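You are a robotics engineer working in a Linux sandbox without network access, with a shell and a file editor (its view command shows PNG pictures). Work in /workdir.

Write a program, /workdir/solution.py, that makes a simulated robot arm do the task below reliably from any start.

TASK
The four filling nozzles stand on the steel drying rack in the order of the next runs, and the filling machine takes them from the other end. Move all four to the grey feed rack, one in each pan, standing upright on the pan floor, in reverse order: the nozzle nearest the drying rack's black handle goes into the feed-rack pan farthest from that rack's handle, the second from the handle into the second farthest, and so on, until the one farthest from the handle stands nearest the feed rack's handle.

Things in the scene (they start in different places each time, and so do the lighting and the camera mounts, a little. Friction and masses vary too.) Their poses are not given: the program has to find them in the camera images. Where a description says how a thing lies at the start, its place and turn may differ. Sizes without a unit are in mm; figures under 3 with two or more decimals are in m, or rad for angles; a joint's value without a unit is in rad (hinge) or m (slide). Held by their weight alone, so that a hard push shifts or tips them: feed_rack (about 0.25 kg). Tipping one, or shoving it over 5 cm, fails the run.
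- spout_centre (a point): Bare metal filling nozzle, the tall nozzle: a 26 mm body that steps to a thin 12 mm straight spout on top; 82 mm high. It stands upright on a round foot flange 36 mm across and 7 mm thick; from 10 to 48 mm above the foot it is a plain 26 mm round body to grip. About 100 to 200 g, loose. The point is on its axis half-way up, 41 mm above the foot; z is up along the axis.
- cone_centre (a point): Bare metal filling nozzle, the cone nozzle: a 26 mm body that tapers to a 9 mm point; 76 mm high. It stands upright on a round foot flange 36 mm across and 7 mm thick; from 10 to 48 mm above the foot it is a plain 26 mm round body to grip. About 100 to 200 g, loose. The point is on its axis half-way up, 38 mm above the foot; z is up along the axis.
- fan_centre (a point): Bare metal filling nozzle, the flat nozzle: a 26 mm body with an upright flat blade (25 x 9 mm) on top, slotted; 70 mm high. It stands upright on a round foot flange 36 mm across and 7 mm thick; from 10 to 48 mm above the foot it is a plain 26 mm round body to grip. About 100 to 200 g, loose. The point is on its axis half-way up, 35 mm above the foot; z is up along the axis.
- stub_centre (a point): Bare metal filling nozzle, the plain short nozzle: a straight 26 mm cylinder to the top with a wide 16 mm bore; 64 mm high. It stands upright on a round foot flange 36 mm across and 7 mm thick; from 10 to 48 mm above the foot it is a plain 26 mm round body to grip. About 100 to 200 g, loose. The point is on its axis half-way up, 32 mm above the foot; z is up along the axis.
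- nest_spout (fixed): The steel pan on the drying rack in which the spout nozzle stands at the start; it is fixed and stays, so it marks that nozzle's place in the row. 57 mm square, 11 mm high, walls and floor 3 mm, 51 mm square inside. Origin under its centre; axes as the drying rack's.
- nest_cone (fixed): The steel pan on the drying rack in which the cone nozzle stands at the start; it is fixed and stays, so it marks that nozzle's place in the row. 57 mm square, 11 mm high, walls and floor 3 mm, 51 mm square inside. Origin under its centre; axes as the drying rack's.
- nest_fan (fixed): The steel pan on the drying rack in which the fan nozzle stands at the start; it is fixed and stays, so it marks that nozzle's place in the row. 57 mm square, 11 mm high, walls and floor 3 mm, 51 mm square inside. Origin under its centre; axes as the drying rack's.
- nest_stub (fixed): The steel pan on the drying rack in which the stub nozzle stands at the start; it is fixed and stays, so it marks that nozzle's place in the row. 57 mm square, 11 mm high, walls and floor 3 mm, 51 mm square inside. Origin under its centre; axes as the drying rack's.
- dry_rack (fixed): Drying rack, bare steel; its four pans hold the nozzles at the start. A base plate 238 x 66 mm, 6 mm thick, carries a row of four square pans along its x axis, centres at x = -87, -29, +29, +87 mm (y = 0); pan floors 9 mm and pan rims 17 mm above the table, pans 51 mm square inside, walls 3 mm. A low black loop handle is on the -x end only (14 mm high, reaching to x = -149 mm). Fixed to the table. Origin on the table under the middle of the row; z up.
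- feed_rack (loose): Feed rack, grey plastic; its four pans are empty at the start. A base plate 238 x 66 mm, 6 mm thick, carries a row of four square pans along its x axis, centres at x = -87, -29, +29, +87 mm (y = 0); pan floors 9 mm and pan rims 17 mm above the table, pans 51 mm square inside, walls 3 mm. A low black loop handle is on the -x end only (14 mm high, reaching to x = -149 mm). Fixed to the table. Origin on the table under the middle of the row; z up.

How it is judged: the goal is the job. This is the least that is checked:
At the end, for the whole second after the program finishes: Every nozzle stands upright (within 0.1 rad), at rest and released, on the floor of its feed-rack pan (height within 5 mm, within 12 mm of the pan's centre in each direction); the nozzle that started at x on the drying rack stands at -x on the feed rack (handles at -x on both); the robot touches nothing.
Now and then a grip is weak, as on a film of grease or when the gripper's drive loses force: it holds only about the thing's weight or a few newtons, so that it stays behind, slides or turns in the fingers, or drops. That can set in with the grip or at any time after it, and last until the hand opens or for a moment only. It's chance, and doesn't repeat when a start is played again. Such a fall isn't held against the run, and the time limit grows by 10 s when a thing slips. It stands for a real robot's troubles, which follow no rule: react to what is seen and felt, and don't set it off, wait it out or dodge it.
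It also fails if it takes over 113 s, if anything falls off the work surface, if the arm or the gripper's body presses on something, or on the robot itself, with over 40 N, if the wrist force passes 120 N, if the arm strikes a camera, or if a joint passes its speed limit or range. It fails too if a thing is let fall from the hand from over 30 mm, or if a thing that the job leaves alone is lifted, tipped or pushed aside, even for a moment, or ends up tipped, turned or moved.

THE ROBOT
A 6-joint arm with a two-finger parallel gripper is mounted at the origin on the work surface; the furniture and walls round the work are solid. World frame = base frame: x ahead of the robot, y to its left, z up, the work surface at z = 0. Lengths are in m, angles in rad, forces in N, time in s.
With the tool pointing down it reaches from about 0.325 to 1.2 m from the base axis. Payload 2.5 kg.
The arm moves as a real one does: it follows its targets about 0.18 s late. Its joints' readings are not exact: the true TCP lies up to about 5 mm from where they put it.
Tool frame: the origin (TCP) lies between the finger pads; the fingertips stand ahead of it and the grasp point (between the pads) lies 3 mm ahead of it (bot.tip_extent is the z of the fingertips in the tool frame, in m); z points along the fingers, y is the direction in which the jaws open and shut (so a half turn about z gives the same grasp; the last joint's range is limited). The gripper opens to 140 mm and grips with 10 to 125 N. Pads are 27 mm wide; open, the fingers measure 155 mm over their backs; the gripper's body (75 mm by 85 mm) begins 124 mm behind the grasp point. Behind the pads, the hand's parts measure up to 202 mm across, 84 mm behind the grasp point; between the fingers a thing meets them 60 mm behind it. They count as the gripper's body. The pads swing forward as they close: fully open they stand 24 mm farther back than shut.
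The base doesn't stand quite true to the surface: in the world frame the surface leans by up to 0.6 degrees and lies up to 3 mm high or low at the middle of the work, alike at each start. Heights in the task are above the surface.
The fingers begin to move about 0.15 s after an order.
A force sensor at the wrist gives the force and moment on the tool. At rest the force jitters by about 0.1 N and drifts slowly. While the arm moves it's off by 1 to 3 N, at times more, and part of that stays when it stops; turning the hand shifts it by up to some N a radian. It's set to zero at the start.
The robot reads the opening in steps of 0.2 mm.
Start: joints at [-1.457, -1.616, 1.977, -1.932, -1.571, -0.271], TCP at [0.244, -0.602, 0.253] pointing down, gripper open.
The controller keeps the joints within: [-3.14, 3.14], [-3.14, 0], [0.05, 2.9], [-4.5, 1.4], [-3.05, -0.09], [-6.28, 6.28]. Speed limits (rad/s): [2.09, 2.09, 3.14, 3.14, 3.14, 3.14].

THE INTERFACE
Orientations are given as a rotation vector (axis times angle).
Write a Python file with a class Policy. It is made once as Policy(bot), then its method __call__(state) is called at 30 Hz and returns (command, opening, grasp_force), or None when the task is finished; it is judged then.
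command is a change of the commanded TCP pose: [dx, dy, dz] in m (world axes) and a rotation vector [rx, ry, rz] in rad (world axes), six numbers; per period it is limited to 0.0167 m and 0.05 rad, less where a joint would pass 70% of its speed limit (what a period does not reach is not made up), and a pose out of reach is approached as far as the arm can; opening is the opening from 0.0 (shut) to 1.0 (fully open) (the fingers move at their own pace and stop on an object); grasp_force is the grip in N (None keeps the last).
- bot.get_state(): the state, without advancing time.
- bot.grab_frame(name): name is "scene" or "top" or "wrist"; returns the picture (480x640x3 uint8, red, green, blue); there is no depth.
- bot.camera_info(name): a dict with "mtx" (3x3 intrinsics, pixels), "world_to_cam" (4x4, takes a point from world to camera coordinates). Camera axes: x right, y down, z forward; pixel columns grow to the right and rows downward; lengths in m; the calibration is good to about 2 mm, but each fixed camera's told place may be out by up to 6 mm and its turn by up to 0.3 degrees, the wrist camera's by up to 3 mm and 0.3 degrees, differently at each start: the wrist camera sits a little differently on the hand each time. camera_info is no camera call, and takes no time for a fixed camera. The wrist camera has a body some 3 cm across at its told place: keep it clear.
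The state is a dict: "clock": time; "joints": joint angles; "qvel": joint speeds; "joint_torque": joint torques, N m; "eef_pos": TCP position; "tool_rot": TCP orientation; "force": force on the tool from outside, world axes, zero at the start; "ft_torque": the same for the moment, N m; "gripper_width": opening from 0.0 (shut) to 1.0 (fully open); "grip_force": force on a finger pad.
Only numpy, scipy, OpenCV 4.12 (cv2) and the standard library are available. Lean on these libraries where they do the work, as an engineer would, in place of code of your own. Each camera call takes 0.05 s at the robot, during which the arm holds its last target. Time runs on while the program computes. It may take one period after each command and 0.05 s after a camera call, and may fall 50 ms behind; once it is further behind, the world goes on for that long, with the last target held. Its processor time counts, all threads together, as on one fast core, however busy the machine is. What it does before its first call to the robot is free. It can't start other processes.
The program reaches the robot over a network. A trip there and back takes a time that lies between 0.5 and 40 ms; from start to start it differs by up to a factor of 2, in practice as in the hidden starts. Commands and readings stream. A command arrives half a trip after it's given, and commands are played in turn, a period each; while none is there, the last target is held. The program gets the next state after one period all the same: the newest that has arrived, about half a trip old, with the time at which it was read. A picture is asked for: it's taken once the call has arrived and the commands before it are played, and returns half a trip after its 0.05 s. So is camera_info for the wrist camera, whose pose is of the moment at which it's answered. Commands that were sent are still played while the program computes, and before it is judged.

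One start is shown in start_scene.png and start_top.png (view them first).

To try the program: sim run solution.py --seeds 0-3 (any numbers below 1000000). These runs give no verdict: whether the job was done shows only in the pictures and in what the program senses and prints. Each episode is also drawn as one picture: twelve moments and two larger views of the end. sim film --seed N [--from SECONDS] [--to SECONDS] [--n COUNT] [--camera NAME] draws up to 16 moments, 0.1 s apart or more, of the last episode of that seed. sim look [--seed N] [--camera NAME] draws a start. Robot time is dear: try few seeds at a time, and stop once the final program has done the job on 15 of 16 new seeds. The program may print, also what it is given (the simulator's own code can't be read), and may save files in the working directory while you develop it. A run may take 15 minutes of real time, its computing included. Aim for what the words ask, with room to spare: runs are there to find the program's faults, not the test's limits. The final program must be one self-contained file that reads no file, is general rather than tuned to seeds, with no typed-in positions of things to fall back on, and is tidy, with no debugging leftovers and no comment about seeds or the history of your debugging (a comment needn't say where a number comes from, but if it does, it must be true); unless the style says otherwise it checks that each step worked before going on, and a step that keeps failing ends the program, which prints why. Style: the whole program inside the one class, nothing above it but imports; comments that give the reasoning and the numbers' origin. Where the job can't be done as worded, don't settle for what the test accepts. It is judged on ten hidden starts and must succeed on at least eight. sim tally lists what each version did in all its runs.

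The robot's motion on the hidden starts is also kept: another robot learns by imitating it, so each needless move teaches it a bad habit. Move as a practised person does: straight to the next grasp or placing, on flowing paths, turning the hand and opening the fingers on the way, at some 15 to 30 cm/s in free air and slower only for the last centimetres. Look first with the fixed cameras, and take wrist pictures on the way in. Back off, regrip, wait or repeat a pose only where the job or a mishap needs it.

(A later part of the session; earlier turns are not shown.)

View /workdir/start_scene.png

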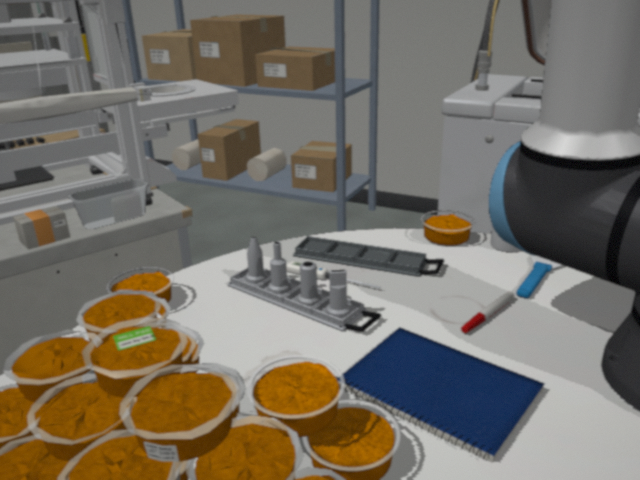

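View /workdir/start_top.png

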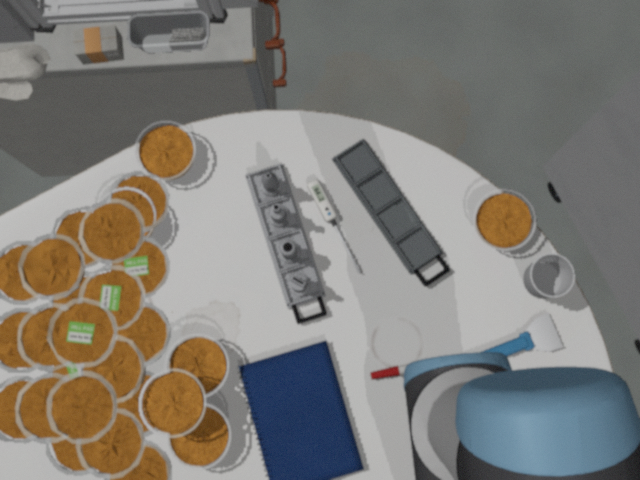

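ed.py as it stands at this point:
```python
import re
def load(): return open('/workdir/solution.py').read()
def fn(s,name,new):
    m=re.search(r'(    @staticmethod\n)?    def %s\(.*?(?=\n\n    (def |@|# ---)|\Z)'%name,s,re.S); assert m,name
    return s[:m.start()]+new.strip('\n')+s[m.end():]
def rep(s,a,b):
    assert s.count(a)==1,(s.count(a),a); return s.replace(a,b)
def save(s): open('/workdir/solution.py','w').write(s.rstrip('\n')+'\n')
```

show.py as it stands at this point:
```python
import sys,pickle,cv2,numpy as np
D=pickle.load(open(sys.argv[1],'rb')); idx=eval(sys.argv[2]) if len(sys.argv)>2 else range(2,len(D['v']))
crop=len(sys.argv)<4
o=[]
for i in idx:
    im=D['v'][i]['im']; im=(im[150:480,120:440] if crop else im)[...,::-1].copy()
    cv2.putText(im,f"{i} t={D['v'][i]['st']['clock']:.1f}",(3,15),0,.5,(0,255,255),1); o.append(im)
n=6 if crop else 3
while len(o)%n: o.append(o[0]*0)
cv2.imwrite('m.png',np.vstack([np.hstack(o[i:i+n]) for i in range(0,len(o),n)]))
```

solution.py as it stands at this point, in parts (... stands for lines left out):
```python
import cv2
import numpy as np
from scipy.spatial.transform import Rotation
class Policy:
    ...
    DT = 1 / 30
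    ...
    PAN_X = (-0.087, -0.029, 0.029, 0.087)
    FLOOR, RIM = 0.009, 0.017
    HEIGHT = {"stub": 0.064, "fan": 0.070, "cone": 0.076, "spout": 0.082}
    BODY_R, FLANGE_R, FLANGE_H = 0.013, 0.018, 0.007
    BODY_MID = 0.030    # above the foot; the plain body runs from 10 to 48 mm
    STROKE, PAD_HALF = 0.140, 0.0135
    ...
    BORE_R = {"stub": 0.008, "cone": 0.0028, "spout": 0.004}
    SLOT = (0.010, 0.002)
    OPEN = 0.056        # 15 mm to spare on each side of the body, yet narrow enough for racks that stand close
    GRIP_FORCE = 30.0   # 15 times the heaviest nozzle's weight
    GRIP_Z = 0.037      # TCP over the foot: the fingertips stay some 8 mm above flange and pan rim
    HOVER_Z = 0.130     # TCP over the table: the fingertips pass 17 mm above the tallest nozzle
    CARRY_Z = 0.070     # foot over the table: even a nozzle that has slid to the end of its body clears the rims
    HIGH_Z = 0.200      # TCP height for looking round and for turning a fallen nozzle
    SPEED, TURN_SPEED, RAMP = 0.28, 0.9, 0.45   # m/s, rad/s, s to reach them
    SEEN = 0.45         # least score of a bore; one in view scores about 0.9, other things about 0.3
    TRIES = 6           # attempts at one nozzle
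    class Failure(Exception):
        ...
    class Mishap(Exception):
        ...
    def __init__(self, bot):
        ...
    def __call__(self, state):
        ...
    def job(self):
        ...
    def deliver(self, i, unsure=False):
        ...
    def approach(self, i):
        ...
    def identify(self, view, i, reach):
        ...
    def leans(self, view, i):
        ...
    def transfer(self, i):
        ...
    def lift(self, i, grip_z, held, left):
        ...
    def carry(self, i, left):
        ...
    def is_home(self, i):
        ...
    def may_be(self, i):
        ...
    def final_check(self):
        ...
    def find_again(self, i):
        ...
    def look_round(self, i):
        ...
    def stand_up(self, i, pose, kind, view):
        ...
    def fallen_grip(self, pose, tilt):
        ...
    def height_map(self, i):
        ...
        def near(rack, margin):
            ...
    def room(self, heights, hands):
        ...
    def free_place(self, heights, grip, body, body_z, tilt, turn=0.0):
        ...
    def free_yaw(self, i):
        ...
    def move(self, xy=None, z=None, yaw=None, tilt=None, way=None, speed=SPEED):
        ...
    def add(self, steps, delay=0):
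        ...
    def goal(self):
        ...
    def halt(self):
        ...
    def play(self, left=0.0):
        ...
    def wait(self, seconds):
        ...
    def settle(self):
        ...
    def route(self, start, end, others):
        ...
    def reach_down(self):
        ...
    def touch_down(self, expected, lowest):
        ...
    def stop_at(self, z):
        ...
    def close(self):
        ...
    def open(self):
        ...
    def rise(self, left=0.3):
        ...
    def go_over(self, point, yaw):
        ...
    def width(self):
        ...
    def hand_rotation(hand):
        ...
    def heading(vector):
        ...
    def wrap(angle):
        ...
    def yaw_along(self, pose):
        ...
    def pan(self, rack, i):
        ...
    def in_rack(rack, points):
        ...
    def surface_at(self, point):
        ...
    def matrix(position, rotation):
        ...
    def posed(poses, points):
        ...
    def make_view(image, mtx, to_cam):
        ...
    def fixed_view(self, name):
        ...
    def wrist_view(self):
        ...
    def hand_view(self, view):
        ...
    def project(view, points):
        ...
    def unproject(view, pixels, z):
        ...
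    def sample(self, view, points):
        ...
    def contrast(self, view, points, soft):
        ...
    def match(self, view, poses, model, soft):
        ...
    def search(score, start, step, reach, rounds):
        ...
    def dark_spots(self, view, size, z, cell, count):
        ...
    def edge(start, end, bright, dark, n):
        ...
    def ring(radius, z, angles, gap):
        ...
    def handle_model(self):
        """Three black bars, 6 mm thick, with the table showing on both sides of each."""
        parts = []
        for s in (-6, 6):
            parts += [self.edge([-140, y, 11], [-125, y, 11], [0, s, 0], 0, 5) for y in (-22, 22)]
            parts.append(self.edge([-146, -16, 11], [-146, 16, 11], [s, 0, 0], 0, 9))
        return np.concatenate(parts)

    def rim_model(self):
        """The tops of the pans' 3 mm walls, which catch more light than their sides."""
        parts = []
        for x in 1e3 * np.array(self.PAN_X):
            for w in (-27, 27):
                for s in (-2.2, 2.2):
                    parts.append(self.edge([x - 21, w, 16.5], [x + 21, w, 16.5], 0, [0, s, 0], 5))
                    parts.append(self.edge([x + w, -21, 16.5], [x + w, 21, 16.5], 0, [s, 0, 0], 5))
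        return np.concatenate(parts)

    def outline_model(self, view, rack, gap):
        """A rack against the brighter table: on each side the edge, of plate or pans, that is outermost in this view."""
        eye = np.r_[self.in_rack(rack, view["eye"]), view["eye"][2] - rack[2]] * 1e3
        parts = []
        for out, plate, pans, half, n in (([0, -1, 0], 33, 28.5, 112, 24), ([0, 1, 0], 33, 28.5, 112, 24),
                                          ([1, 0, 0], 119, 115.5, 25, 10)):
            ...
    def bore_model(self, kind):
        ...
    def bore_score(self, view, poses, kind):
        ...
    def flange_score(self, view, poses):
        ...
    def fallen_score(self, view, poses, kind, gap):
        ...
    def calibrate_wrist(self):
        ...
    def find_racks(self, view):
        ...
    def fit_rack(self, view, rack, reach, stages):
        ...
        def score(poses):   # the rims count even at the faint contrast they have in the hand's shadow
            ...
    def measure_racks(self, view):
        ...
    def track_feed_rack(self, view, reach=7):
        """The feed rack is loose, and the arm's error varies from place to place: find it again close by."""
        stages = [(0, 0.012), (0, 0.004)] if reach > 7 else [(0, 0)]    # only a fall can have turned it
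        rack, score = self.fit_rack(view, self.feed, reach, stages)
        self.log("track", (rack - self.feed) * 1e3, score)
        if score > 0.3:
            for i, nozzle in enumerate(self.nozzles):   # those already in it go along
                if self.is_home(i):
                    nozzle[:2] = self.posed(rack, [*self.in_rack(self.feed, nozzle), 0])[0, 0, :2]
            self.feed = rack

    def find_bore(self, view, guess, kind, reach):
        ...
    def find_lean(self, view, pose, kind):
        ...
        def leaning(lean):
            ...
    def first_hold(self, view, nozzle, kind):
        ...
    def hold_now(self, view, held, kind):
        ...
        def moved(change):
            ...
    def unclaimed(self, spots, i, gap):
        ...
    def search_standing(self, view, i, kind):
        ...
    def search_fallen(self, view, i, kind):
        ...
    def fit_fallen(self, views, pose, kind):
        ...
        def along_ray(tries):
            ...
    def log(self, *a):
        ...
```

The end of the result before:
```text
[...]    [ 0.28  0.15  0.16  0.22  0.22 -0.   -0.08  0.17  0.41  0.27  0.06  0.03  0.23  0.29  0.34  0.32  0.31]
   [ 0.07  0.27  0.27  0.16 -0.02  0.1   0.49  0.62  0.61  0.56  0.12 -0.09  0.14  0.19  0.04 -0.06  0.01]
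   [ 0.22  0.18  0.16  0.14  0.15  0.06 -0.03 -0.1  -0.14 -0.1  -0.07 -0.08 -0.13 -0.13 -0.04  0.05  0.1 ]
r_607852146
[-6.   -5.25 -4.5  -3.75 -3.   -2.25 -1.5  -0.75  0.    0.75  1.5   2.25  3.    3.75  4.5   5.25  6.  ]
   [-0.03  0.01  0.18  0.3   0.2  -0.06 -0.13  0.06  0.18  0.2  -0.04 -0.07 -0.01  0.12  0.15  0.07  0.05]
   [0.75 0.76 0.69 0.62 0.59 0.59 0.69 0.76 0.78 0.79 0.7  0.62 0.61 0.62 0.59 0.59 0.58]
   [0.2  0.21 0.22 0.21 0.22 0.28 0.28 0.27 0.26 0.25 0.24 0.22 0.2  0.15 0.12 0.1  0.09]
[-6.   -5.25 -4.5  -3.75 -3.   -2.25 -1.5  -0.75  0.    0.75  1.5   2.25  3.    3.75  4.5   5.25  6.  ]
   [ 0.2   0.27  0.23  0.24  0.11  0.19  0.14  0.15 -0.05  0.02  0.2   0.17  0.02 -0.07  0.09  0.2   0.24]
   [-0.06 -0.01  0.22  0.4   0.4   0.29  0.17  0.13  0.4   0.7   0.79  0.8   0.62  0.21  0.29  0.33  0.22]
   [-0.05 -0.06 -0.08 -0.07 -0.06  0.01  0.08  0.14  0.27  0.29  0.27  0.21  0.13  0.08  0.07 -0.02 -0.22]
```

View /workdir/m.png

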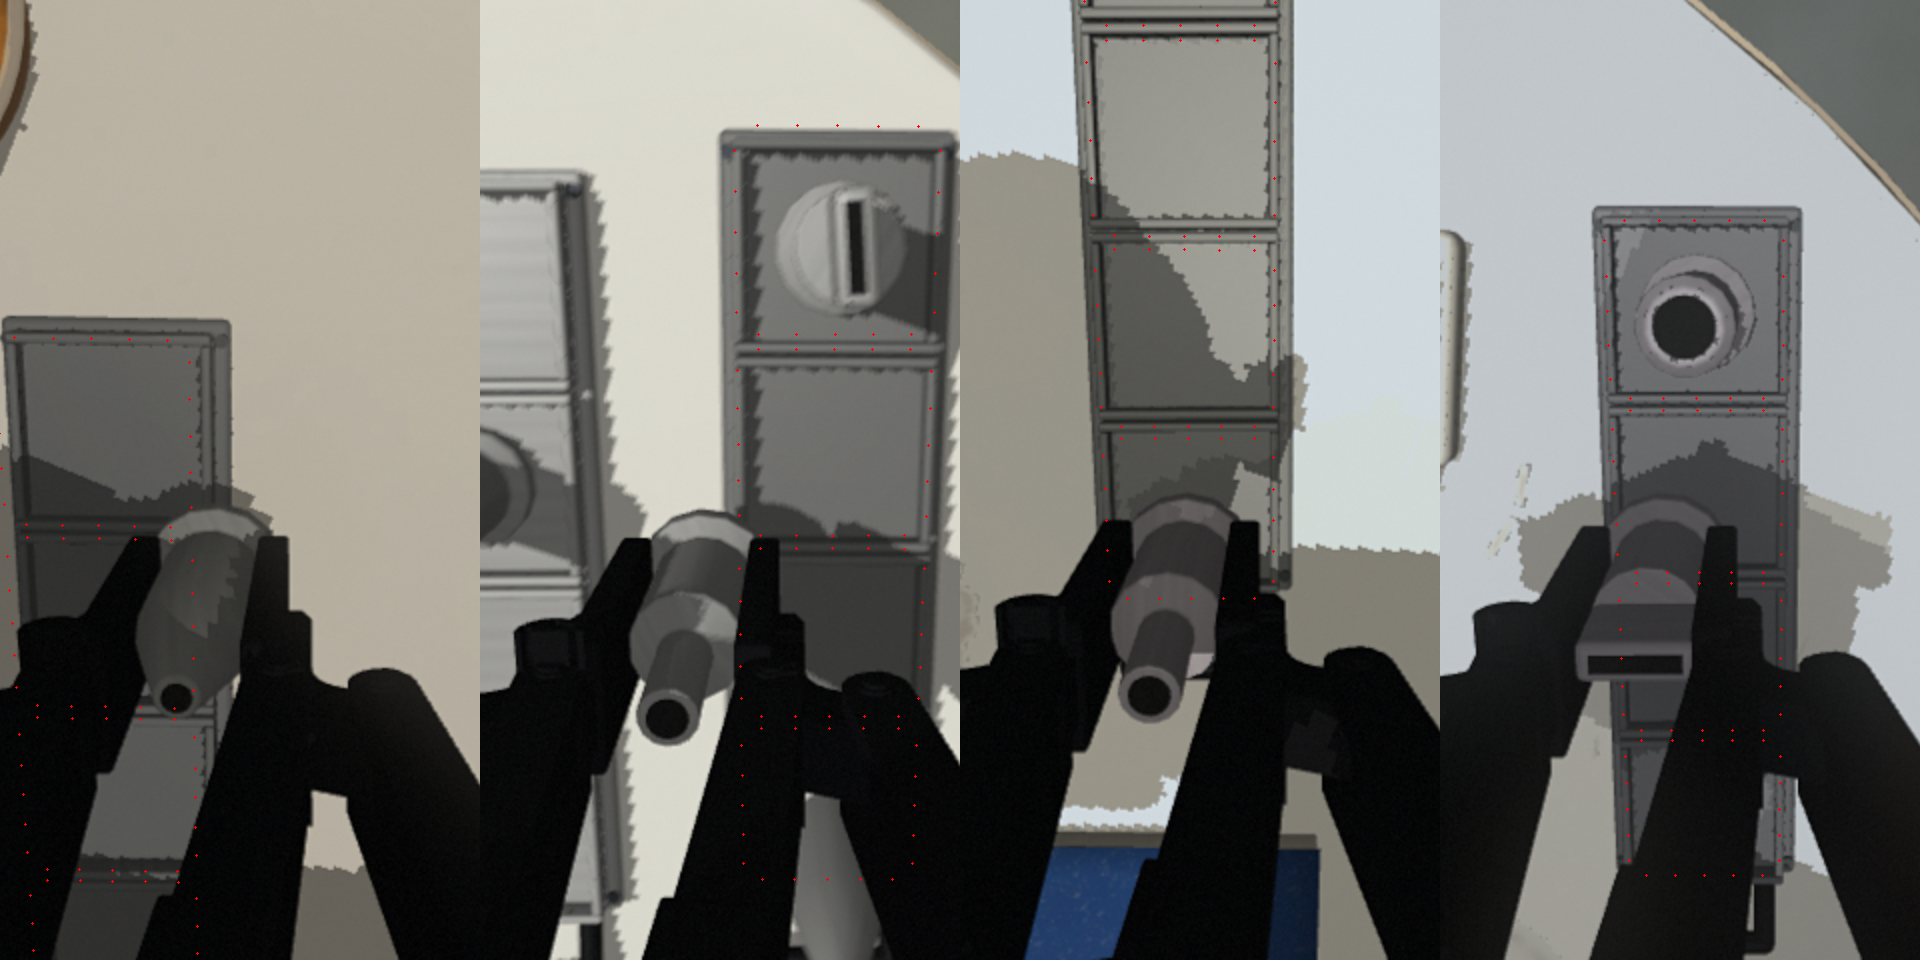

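```bash
cd /workdir; cat > t8.py <<'E'
import pickle,numpy as np,cv2,time,glob
from solution import Policy
np.set_printoptions(precision=2,suppress=True,linewidth=220)
P=Policy(None)
def mk(V): return P.make_view(V['im'],V['K'],V['T'])
def rims(g,z):
    parts=[]
    for s in(-g,g):
        for x in 1e3*np.array(P.PAN_X):
            for w in(-27,27):
                parts+= [P.edge([x-21,w,z],[x+21,w,z],0,[0,s,0],5),P.edge([x+w,-21,z],[x+w,21,z],0,[s,0,0],5)]
    return np.concatenate(parts)
cases=[]
for f in sorted(glob.glob('d/r_*')):
    D=pickle.load(open(f,'rb'))
    P.dry,P.feed=P.find_racks(mk(D['v'][1])); P.measure_racks(mk(D['v'][2])); r=P.feed
    vs=[mk(V) for j,V in enumerate(D['v']) if 2<j<26 and abs(P.in_rack(r,V['st']['eef_pos'])[1])<.03]
    m=np.median([P.fit_rack(v,r,7,[(0,0)])[0] for v in vs],0)
    cases+=[(v,m) for v in vs]+[(mk(D['v'][2]),r),(mk(D['v'][2]),P.dry)]
g=np.mgrid[-9:10,-9:10].reshape(2,-1).T*.00075; far=np.linalg.norm(g,axis=1)>.003
for gap in (1.5,1.9,2.3):
  for mode in('mean','min','minpos'):
   for wo in (.2,.4):
    M=rims(gap,17); mg=[];b=[]
    for v,r in cases:
        ps=r+np.c_[g,0*g]; c=P.contrast(v,P.posed(ps,M),.06).reshape(len(ps),2,-1)
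        s=(c.mean(1) if mode=='mean' else c.min(1) if mode=='min' else c.min(1).clip(0)).mean(1)+wo*P.match(v,ps,P.outline_model(v,r,1.2),.2)
        mg.append(s[~far].max()-s[far].max()); b.append(s.max())
    print(gap,mode,wo,np.sort(mg)[:6],np.median(mg).round(2),np.sort(b)[:3],np.median(b).round(2))
E
python3 t8.py
```

```text
1.5 mean 0.2 [-0.04 -0.03  0.    0.02  0.02  0.02] 0.09 [0.23 0.27 0.34] 0.59
1.5 mean 0.4 [-0.04 -0.    0.02  0.03  0.03  0.03] 0.11 [0.28 0.41 0.42] 0.73
1.5 min 0.2 [-0.26 -0.05 -0.05 -0.03 -0.01 -0.01] 0.11 [-0.05  0.01  0.03] 0.32
1.5 min 0.4 [-0.05 -0.03  0.01  0.01  0.02  0.03] 0.14 [0.1  0.13 0.15] 0.43
1.5 minpos 0.2 [-0.05 -0.04 -0.04 -0.01  0.01  0.03] 0.09 [0.21 0.27 0.27] 0.52
1.5 minpos 0.4 [0.   0.01 0.02 0.04 0.05 0.05] 0.11 [0.21 0.37 0.39] 0.65
1.9 mean 0.2 [-0.06 -0.04 -0.02 -0.02 -0.01 -0.01] 0.07 [0.25 0.29 0.3 ] 0.54
1.9 mean 0.4 [-0.04 -0.    0.02  0.02  0.02  0.02] 0.08 [0.27 0.39 0.42] 0.66
1.9 min 0.2 [-0.32 -0.13 -0.09 -0.07 -0.06 -0.05] 0.07 [-0.06 -0.    0.01] 0.21
1.9 min 0.4 [-0.09 -0.05 -0.02 -0.02 -0.01  0.  ] 0.1 [0.08 0.11 0.11] 0.34
1.9 minpos 0.2 [-0.08 -0.08 -0.04 -0.04  0.    0.01] 0.07 [0.24 0.26 0.28] 0.47
1.9 minpos 0.4 [-0.04  0.    0.01  0.04  0.04  0.04] 0.08 [0.24 0.37 0.38] 0.6
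2.3 mean 0.2 [-0.11 -0.06 -0.06 -0.04 -0.04 -0.04] 0.04 [0.25 0.26 0.28] 0.45
2.3 mean 0.4 [-0.03 -0.01 -0.01 -0.   -0.    0.  ] 0.06 [0.25 0.35 0.4 ] 0.59
2.3 min 0.2 [-0.36 -0.29 -0.16 -0.12 -0.11 -0.09] 0.03 [-0.1  -0.08 -0.05] 0.12
2.3 min 0.4 [-0.22 -0.13 -0.08 -0.07 -0.05 -0.04] 0.05 [0.05 0.05 0.06] 0.23
2.3 minpos 0.2 [-0.08 -0.08 -0.05 -0.02 -0.01 -0.01] 0.04 [0.21 0.26 0.27] 0.4
2.3 minpos 0.4 [-0.03 -0.01 -0.    0.01  0.01  0.01] 0.06 [0.21 0.37 0.38] 0.54
```

```bash
cd /workdir; cat > e2.py <<'E'
from ed import *
s=load()
s=fn(s,'rim_model','''
    def rim_model(self):
        """The tops of the pans' 3 mm walls, brighter than their rounded edges: first one edge of each, then the other."""
        parts = []
        for s in (-1.5, 1.5):
            for x in 1e3 * np.array(self.PAN_X):
                for w in (-27, 27):
                    parts.append(self.edge([x - 21, w, 17], [x + 21, w, 17], 0, [0, s, 0], 5))
                    parts.append(self.edge([x + w, -21, 17], [x + w, 21, 17], 0, [s, 0, 0], 5))
        return np.concatenate(parts)
''')
s=fn(s,'fit_rack','''
    def fit_rack(self, view, guess, reach, stages):
        """Refines a rack in a wrist picture within `reach` mm. Each stage gives a step in height and one in yaw.

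        Neighbouring rims lie only 4 mm apart, so x and y are scanned finely, and of two like fits the nearer wins.
        """
        outline = self.outline_model(view, guess, 1.2)

        def score(poses):
            # A rim needs both its edges, and counts even at the faint contrast it has in the hand's shadow.
            rims = self.contrast(view, self.posed(poses, self.rims), 0.06).reshape(len(poses), 2, -1).min(1).clip(0)
            away = np.linalg.norm(poses[:, :2] - guess[:2], axis=1)
            return (rims.mean(1) + 0.5 * self.match(view, poses, outline, 0.2)
                    + 0.15 * self.match(view, poses, self.handle, 0.6) - 60 * away / reach)
        rack, n = guess, round(reach / 0.75)
        for dz, dyaw in stages:
            rack, _ = self.search(score, rack, [0.00075, 0.00075, 0, 0], [n, n, 0, 0], 1)
            rack, best = self.search(score, rack, [0.0006, 0.0006, dz, dyaw], [1, 1, 2 * (dz > 0), 2 * (dyaw > 0)], 3)
        return rack, best
''')
s=rep(s,"        if score > 0.3:\n","        if score > 0.25:\n")
save(s)
E
python3 e2.py; python3 t6.py | grep -v 'spout\|cone'
cat > drop.py <<'E'


_Dev = Policy
class Policy(_Dev):
    """test only: lets go briefly during one carry"""
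    WHICH, DELAY, TICKS = __W__, __D__, __T__
    def carry(s, i, left):
        if i == s.WHICH and not hasattr(s, '_t'): s._t = 0
        yield from super().carry(i, left)
    def __call__(s, st):
        r = super().__call__(st)
        if r is not None and hasattr(s, '_t'):
            s._t += 1
            if s.DELAY <= s._t < s.DELAY + s.TICKS: r = (r[0], __O__ / 140, r[2])
        return r
E
mk(){ cat solution.py wrap.py > dev.py; sed "s/__W__/$1/;s/__D__/$2/;s/__T__/$3/;s/__O__/$4/" drop.py >> dev.py; }; declare -f mk > mk.sh
mk 0 14 4 29; sim run dev.py --seeds 7-8 | grep -v ' lean \| grip \| hold '
```

```text
d/r_23760778.pkl
 overview 0.064 [ 0.18 -0.43 -0.56  0.14] [ 0.   -0.14 -0.2   1.86]
 |  0.4 -2.2 0.48 | -1.1 -1.1 0.44 | -2.2 -1.2 0.73 | -1.6 -0.5 0.91 | -0.3 -2.4 0.66 | -1.3 -1.5 0.69 | -1.5 -2.0 0.81 | -1.6 -1.3 0.78
d/r_27707435.pkl
 overview 0.072 [-0.11 -0.09 -0.09  2.21] [ 1.05 -1.61 -1.47  1.09]
 |  1.8  0.3 0.51 |  1.6  0.9 0.59 |  2.7 -0.9 0.90 |  2.1  1.0 0.91 |  1.8  0.4 0.75 |  2.1  1.1 0.82 |  1.8  0.4 0.82 |  2.1  1.0 0.89
d/r_39369447.pkl
 overview 0.067 [-0.05 -0.17  0.63  2.59] [-0.16  0.07 -2.37  0.15]
 |  1.0  0.3 0.64 |  0.1  0.3 0.48 | -0.2  0.5 0.76 |  0.2  0.7 0.94 |  0.7 -0.4 0.73 |  0.4  0.4 0.73 |  0.0  0.0 0.80 |  0.2  0.7 0.87
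d/r_595694249.pkl
 overview 0.068 [ 0.1  -0.03 -0.59  1.45] [-0.44 -1.35 -0.21  0.4 ]
 |  0.7  0.7 0.60 |  0.6  0.3 0.53 |  1.0  1.5 0.87 |  0.8  1.5 0.90 |  0.8  0.9 0.77 |  1.0  0.5 0.78 |  0.8  1.1 1.03 |  0.8  0.9 0.92
d/r_597832485.pkl
 overview 0.066 [ 0.15 -0.06 -0.15  1.89] [-1.1  -1.83  2.28 -2.01]
 |  2.6  2.2 0.60 |  2.8  2.2 0.57 |  1.7  1.0 0.67 |  1.9  1.6 0.89 |  2.0  1.3 0.73 |  1.8  2.0 0.87 |  1.5  1.4 0.74 |  1.6  2.0 0.95
d/r_607852146.pkl
 overview 0.067 [-0.17 -0.37 -1.94 -0.06] [4.13 0.24 1.33 1.64]
 |  0.3  0.7 0.61 |  0.6  0.6 0.61 | -0.2  1.7 0.84 | -0.2  1.7 0.89 |  0.0  1.2 0.74 |  0.4  0.9 0.84 | -0.2  1.5 0.82 |  0.1  1.4 0.90
d/r_643525803.pkl
 overview 0.067 [-0.04 -0.04 -2.2  -2.47] [-2.12 -0.82  0.63 -4.88]
 |  2.7  0.1 0.49 |  3.1  0.5 0.45 |  2.5 -0.5 0.73 |  2.8 -0.2 0.81 |  2.9 -0.2 0.63 |  2.6 -0.1 0.65 |  2.3 -0.3 0.78 |  2.4 -0.1 0.82
seed 7: stopped at 14.28 s: the force at the wrist passed 120 N (14.28 s, 1.3 s of it while the program computed)
  peaks (forces smoothed over 0.04 s; joint_speed as a share of its limit): {'wrist_N': 146.64, 'joint_speed': 0.36}
  printed:
    0.0 calib [-0.0004  0.0006 -0.0014  0.    ] 0.6901935
    0.0 racks [0.97, 0.91, 0.28, 0.21, 0.19]
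    3.31 measure [-0.0041 -0.0066  0.      0.    ] [ 0.5014  0.135  -0.0045  0.3668] 0.9139238319827411 [ 0.4372  0.3345 -0.0033  0.5455] 0.7076965587888544
    3.98 identify 0 cone 0.9021153 [ 1.35   -3.1479]
    6.7 s, nozzle 1 from the handle: it slipped out of the fingers
    8.11 identify 0 cone 0.14795068 [ 2.     15.2746]
    9.5 track [1.11 0.54 0.   0.  ] 0.7935886381228221
    9.5 search [ 0.3919  0.2913  0.0097  0.     -0.072  -0.0243] 0.6978340823438793 cone
    9.5 search [ 0.4857 -0.0477  0.0035  0.0846  1.6708] 0.5598777 cone
    12.65 two views [ 0.4898 -0.0466  0.0054 -0.0054  1.6596] 0.40308487
seed 8: ran (18.52 s, 0.23 s of it while the program computed)
  peaks (forces smoothed over 0.04 s; joint_speed as a share of its limit): {'wrist_N': 5.44, 'joint_speed': 0.4}
  printed:
    0.0 calib [-0.0009  0.0004 -0.001   0.    ] 0.7168975
    0.0 racks [0.94, 0.72, 0.37, 0.31, 0.23]
    3.65 measure [0.0009 0.0025 0.     0.    ] [ 0.4741  0.2307 -0.004   0.5379] 0.6085583591729492 [ 0.5244  0.0882 -0.0045  0.4164] 0.6863638273523627
    4.39 identify 0 spout 0.9412584 [ 1. -1.]
    7.1 s, nozzle 1 from the handle: it slipped out of the fingers
    8.55 identify 0 spout 0.8191356 [ 4.5021 -7.4979]
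    8.55 track [ 0.2535 -1.2465  0.      0.    ] 1.0574793887953544
    9.9 s, nozzle 1 from the handle: the fingers shut to 19 mm, not on its body
    10.53 identify 0 spout 0.68832165 [18. -6.]
    10.53 track [0.   0.75 0.   0.  ] 0.9343335907799857
    12.9 s, nozzle 1 from the handle: the fingers shut to 19 mm, not on its body
    13.47 identify 0 spout 0.6740003 [ 6.2746 -7.4979]
    13.47 track [0.1365 0.     0.     0.    ] 0.9084973727035524
    14.3 s, nozzle 1 from the handle: the fingers shut to 19 mm, not on its body
    14.85 identify 0 spout 0.68458724 [  3.2746 -11.7254]
    14.85 track [0.2535 0.     0.     0.    ] 0.864327520512172
    15.7 s, nozzle 1 from the handle: the fingers shut to 19 mm, not on its body
    16.23 identify 0 spout 0.67954475 [  2.2275 -14.    ]
    16.23 track [-0.36  0.    0.    0.  ] 0.8903083386966159
    17.0 s, nozzle 1 from the handle: the fingers shut to 19 mm, not on its body
    Stopped: nozzle 1 from the handle is not in its pan after 6 attempts
    /workdir/d/r_900338281.pkl
seed 7 drawn, picture: /workdir/pics/film_26_7.png
seed 8 drawn, picture: /workdir/pics/film_26_8.png
2 run
```

```bash
cd /workdir; python3 show.py d/r_900338281.pkl "range(6,12)" full; sim film --seed 7 --from 6.2 --to 9.5 --n 12 --camera scene;sim film --seed 7 --from 7 --to 14.2 --n 9 --camera wrist
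```

View /workdir/m.png

View /workdir/pics/film_26_7.png

```text
picture: /workdir/pics/part_0_7.png
picture: /workdir/pics/part_1_7.png
Traceback (most recent call last):
  File "/workdir/show.py", line 6, in <module>
    im=D['v'][i]['im']; im=(im[150:480,120:440] if crop else im)[...,::-1].copy()
       ~~~~~~^^^
IndexError: list index out of range
```

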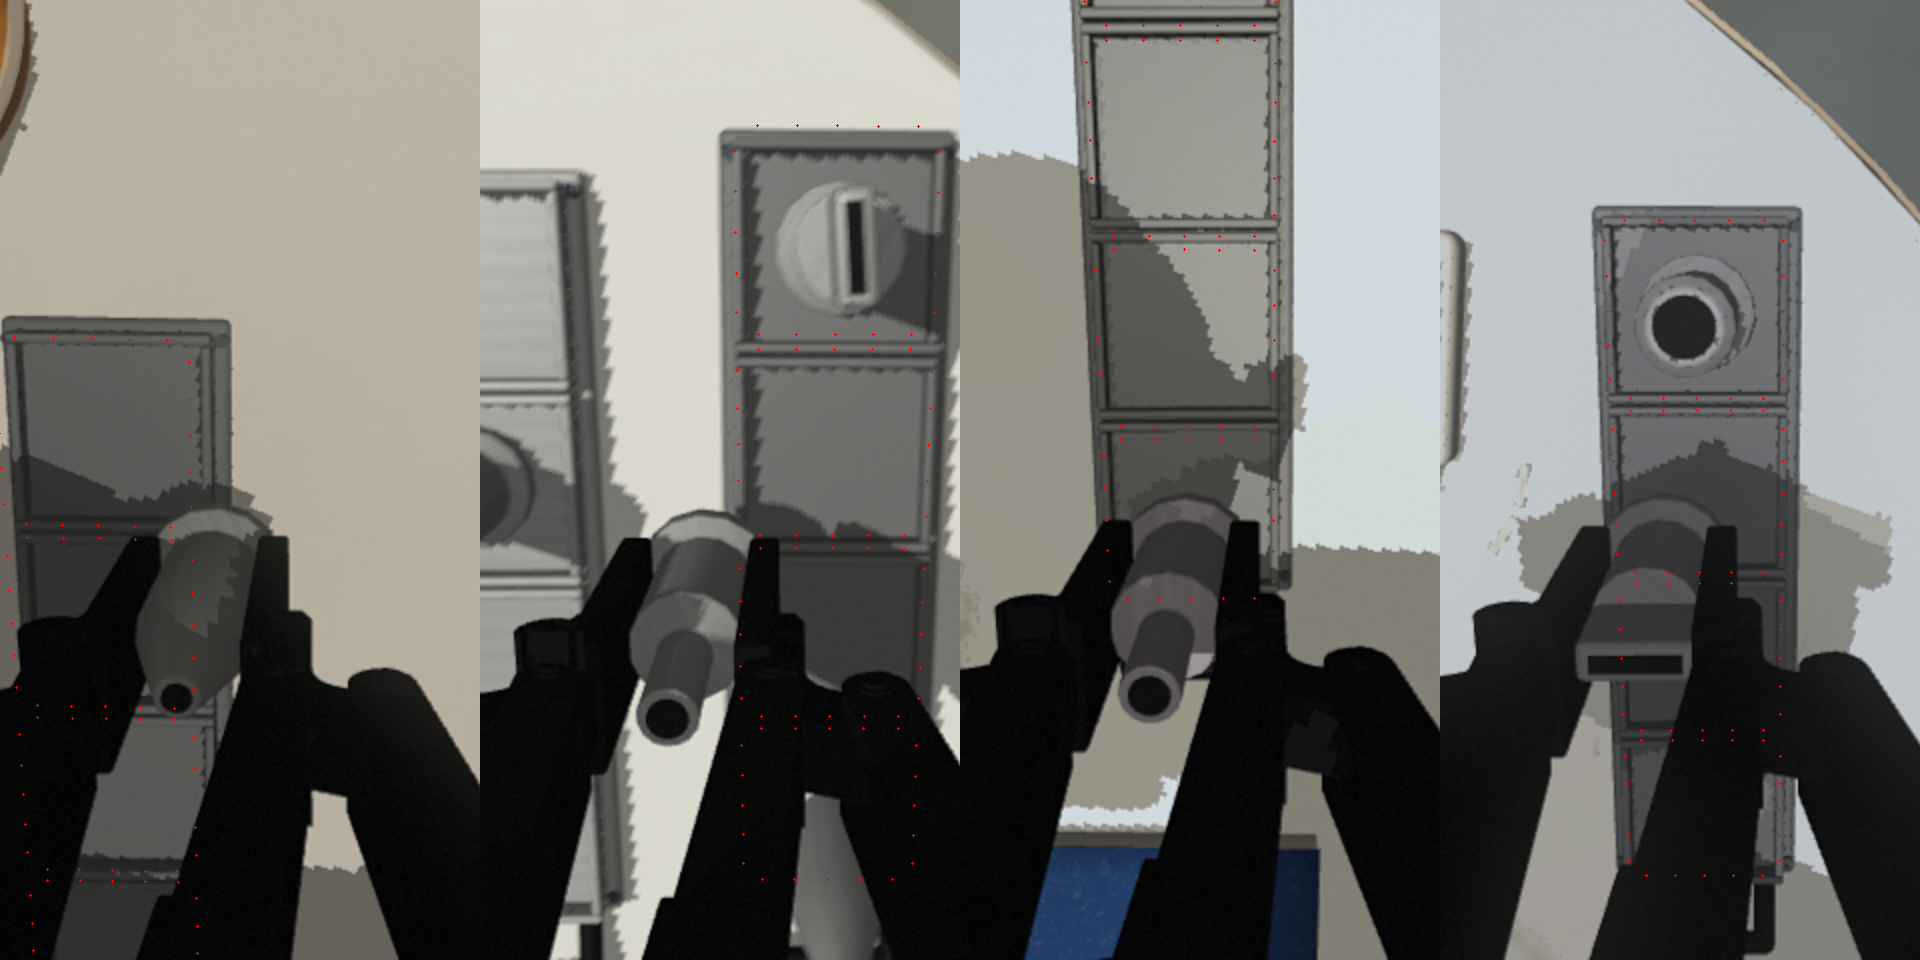

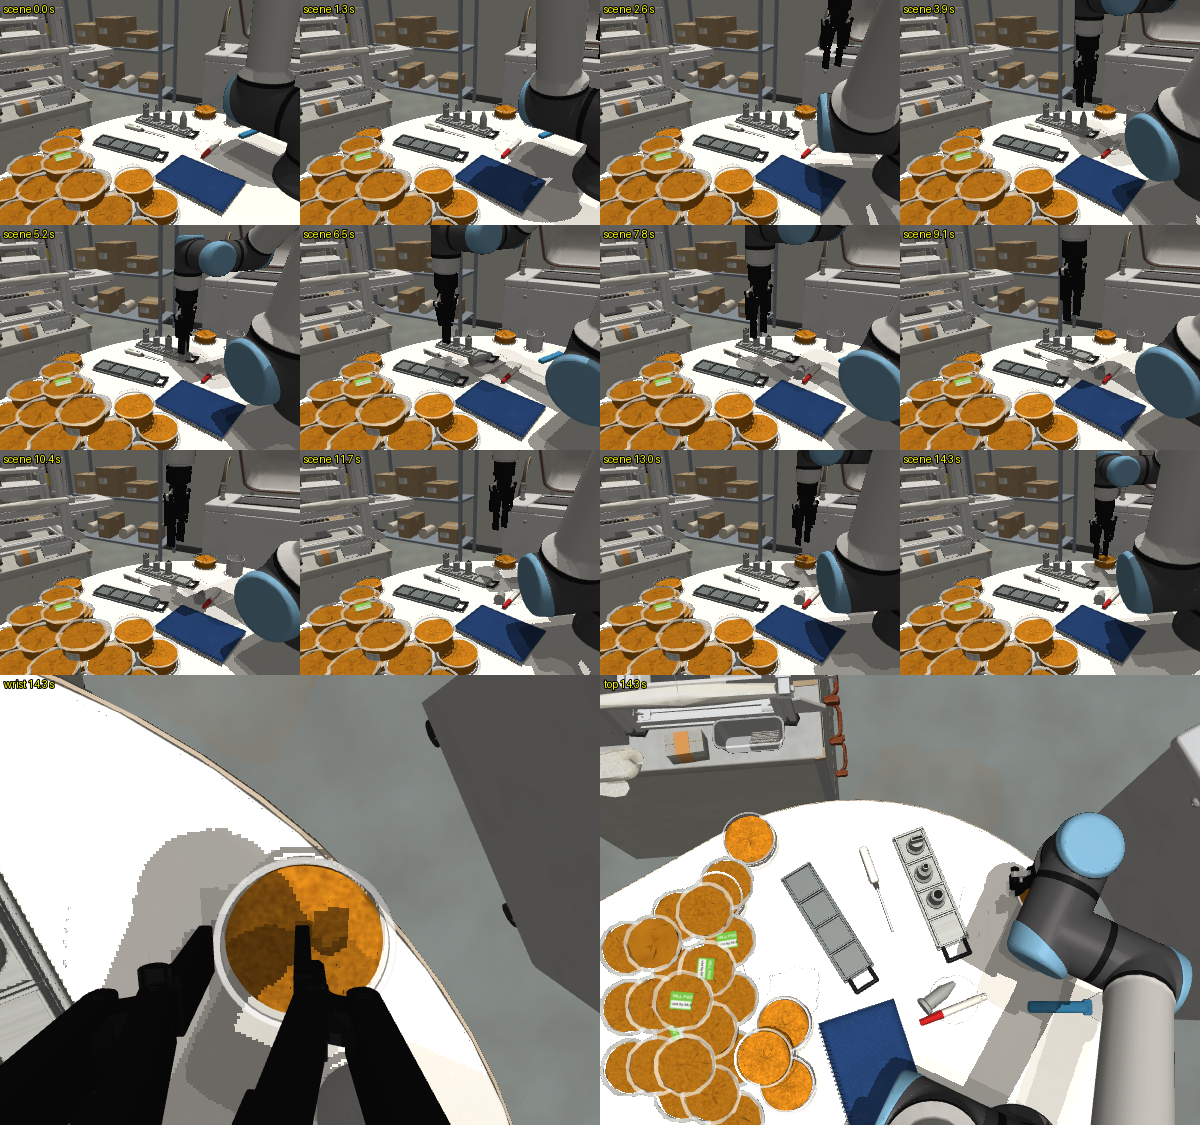

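```bash
cd /workdir; python3 show.py d/r_900338281.pkl "range(5,11)" full
```

View /workdir/m.png

View /workdir/pics/part_0_7.png

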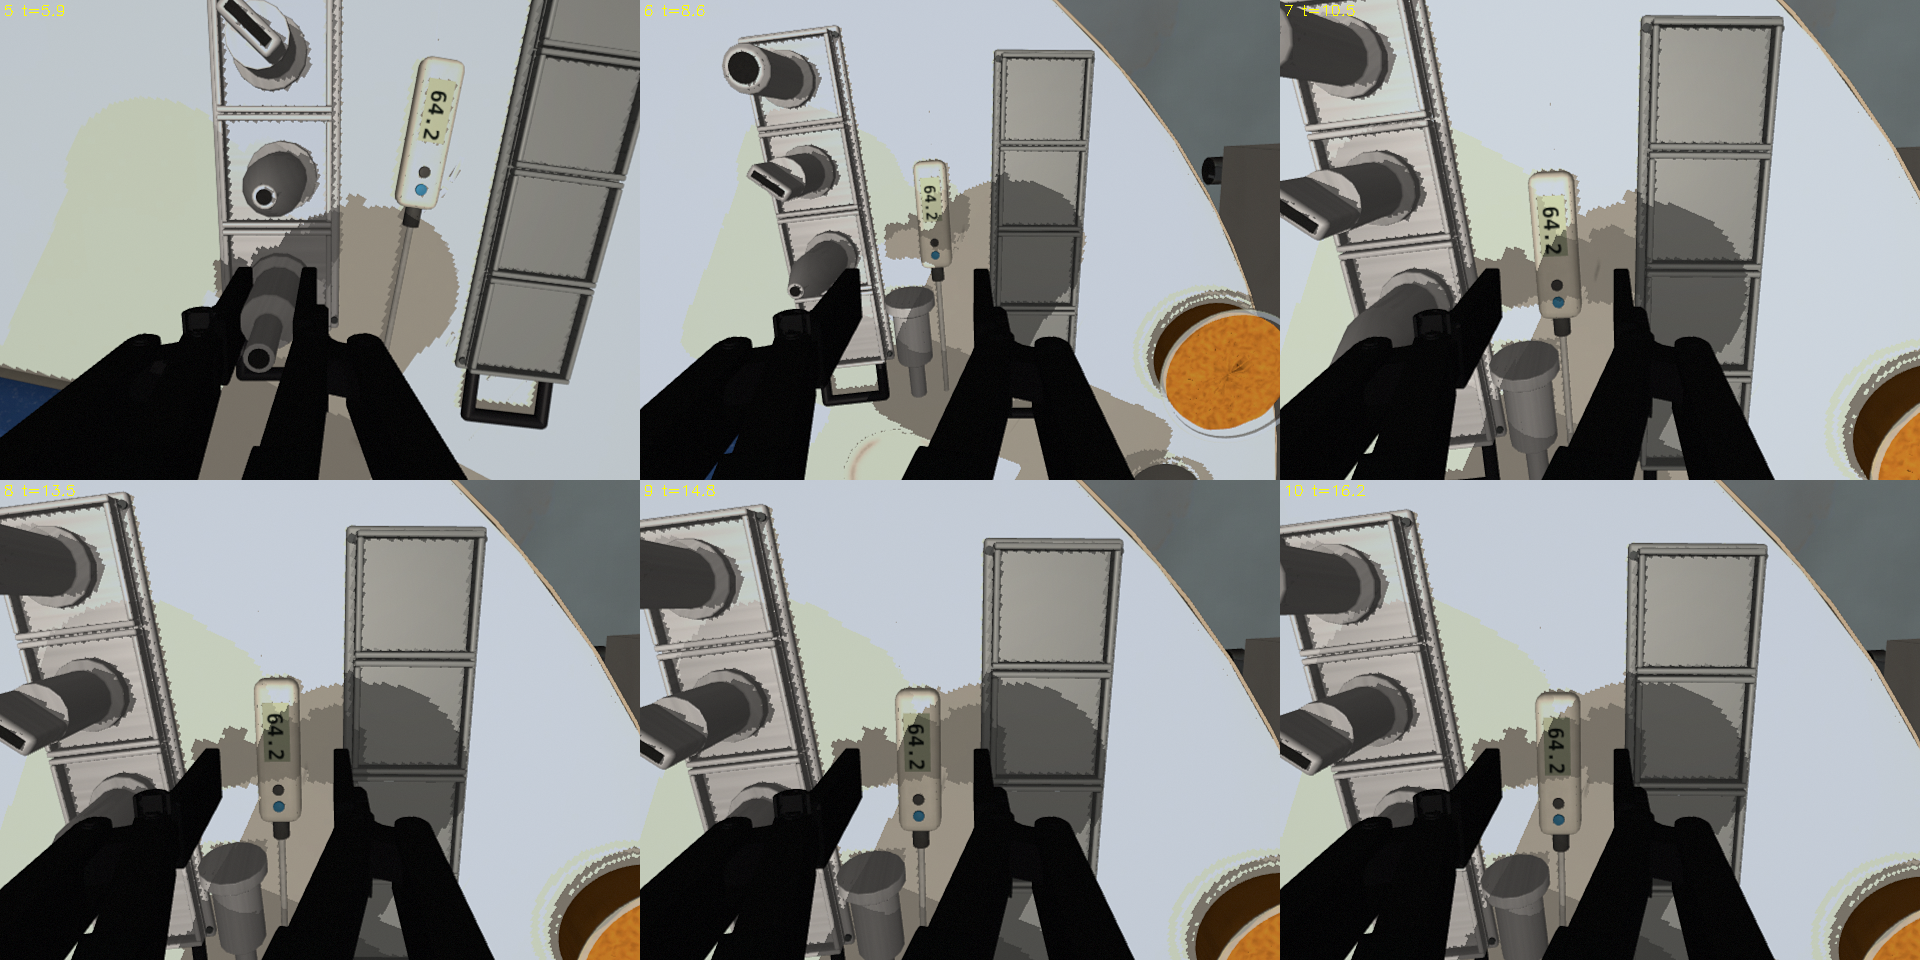

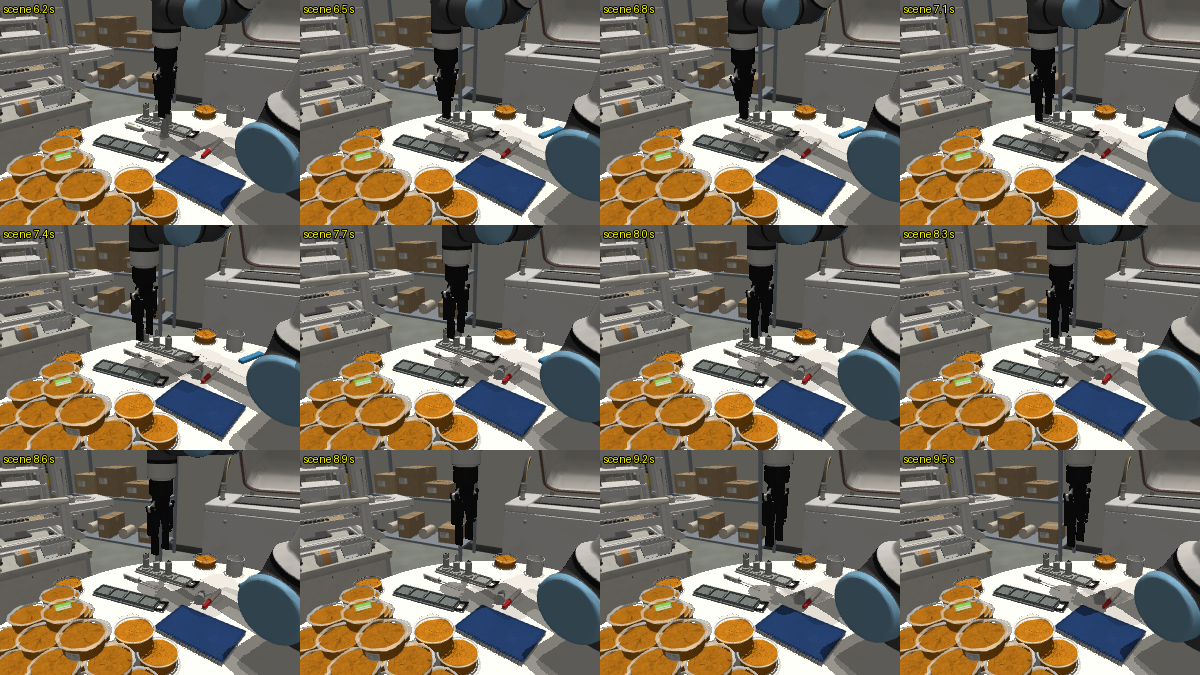

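```bash
cd /workdir; cat > t9.py <<'E'
import pickle,numpy as np,cv2,time,glob
from solution import Policy
np.set_printoptions(precision=3,suppress=True,linewidth=220)
P=Policy(None)
def mk(V): return P.make_view(V['im'],V['K'],V['T'])
D=pickle.load(open('d/r_900338281.pkl','rb')); P.dry,P.feed,P.nozzles,P.kinds=D['dry'],D['feed'],D['noz'],D['kinds']
out=[]
for j in (6,7,8):
    v=mk(D['v'][j]); t=time.time()
    print('stand',P.search_standing(v,0,'spout'),P.search_standing(v,0,'cone'),time.time()-t)
    pose,s=P.search_fallen(v,0,'spout'); print('lying',pose,s)
    if j==6: p6=pose
pose,s=P.fit_fallen([mk(D['v'][6]),mk(D['v'][7])],p6,'spout'); print(pose,s)
c=P.contrast
for j in (6,7):
    v=mk(D['v'][j]); im=cv2.resize(D['v'][j]['im'],None,fx=6,fy=6,interpolation=cv2.INTER_CUBIC)[...,::-1].copy()
    def cc(view,pts,soft):
        r=c(view,pts,soft); u=P.project(view,pts)[0]*6+3
        for k in range(len(r[0])): cv2.line(im,tuple(np.int32(u[2*k])),tuple(np.int32(u[2*k+1])),(0,255,0) if r[0,k]>.5 else (0,255,255) if r[0,k]>0 else (0,0,255),1)
        return r
    P.contrast=cc; print(P.fallen_score(v,pose[None],'spout',.0013)); P.contrast=c
    x,y=np.int32(P.project(v,pose[:3])*6); y=min(y,2880-500); out.append(im[y-500:y+500,x-350:x+350])
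cv2.imwrite('m.png',np.hstack(out))
for f in sorted(glob.glob('d/r_*'))[:7]:
    E=pickle.load(open(f,'rb')); P.dry,P.feed=E['dry'],E['feed']; P.nozzles=[np.r_[P.pan(P.dry,i),0,0,0] for i in (0,0,1,2,3)]; v=mk(E['v'][2])
    print(f,[np.round(P.search_standing(v,0,k)[1],2) for k in ('spout','cone','fan')],[np.round(P.search_fallen(v,0,k)[1],2) for k in ('stub','cone')])
E
python3 t9.py
```

View /workdir/m.png

```text
stand (array([ 0.48 ,  0.154, -0.004,  0.   ,  0.127,  0.12 ]), np.float64(1.0938193849399573)) (array([ 0.454,  0.211,  0.009,  0.   , -0.072, -0.3  ]), np.float64(1.1330174334264393)) 0.3501567840576172
lying [0.415 0.136 0.007 3.612 1.671] 0.8257316
stand (array([ 0.499,  0.15 , -0.004,  0.   ,  0.05 ,  0.001]), np.float64(0.9658499306546451)) (array([ 0.441,  0.144, -0.004,  0.   , -0.096, -0.09 ]), np.float64(0.8935478330488731)) 0.30016231536865234
lying [0.415 0.137 0.006 3.611 1.671] 0.7288385
stand (array([ 0.504,  0.154, -0.004,  0.   ,  0.15 ,  0.01 ]), np.float64(0.93402152540555)) (array([ 0.477,  0.21 ,  0.009,  0.   , -0.125,  0.298]), np.float64(0.9144538063680948)) 0.29108190536499023
lying [0.415 0.137 0.006 3.592 1.671] 0.6444873
[0.415 0.137 0.007 3.602 1.686] 0.7603151
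[0.81]
[0.711]
d/r_23760778.pkl [np.float64(0.92), np.float64(1.16), np.float64(0.51)] [np.float32(0.56), np.float32(0.59)]
d/r_27707435.pkl [np.float64(0.49), np.float64(0.95), np.int64(0)] [np.float32(0.55), np.float32(0.53)]
d/r_39369447.pkl [np.float64(0.94), np.float64(0.98), np.float64(0.83)] [np.float32(0.73), np.float32(0.63)]
d/r_595694249.pkl [np.float64(0.82), np.float64(0.84), np.float64(0.8)] [np.float32(0.6), np.float32(0.53)]
d/r_597832485.pkl [np.float64(1.06), np.float64(0.91), np.float64(1.03)] [np.float32(0.6), np.float32(0.54)]
d/r_607852146.pkl [np.float64(1.13), np.float64(0.99), np.float64(0.56)] [np.float32(0.62), np.float32(0.51)]
d/r_643525803.pkl [np.float64(0.85), np.float64(1.1), np.float64(0.96)] [np.float32(0.57), np.float32(0.58)]
```

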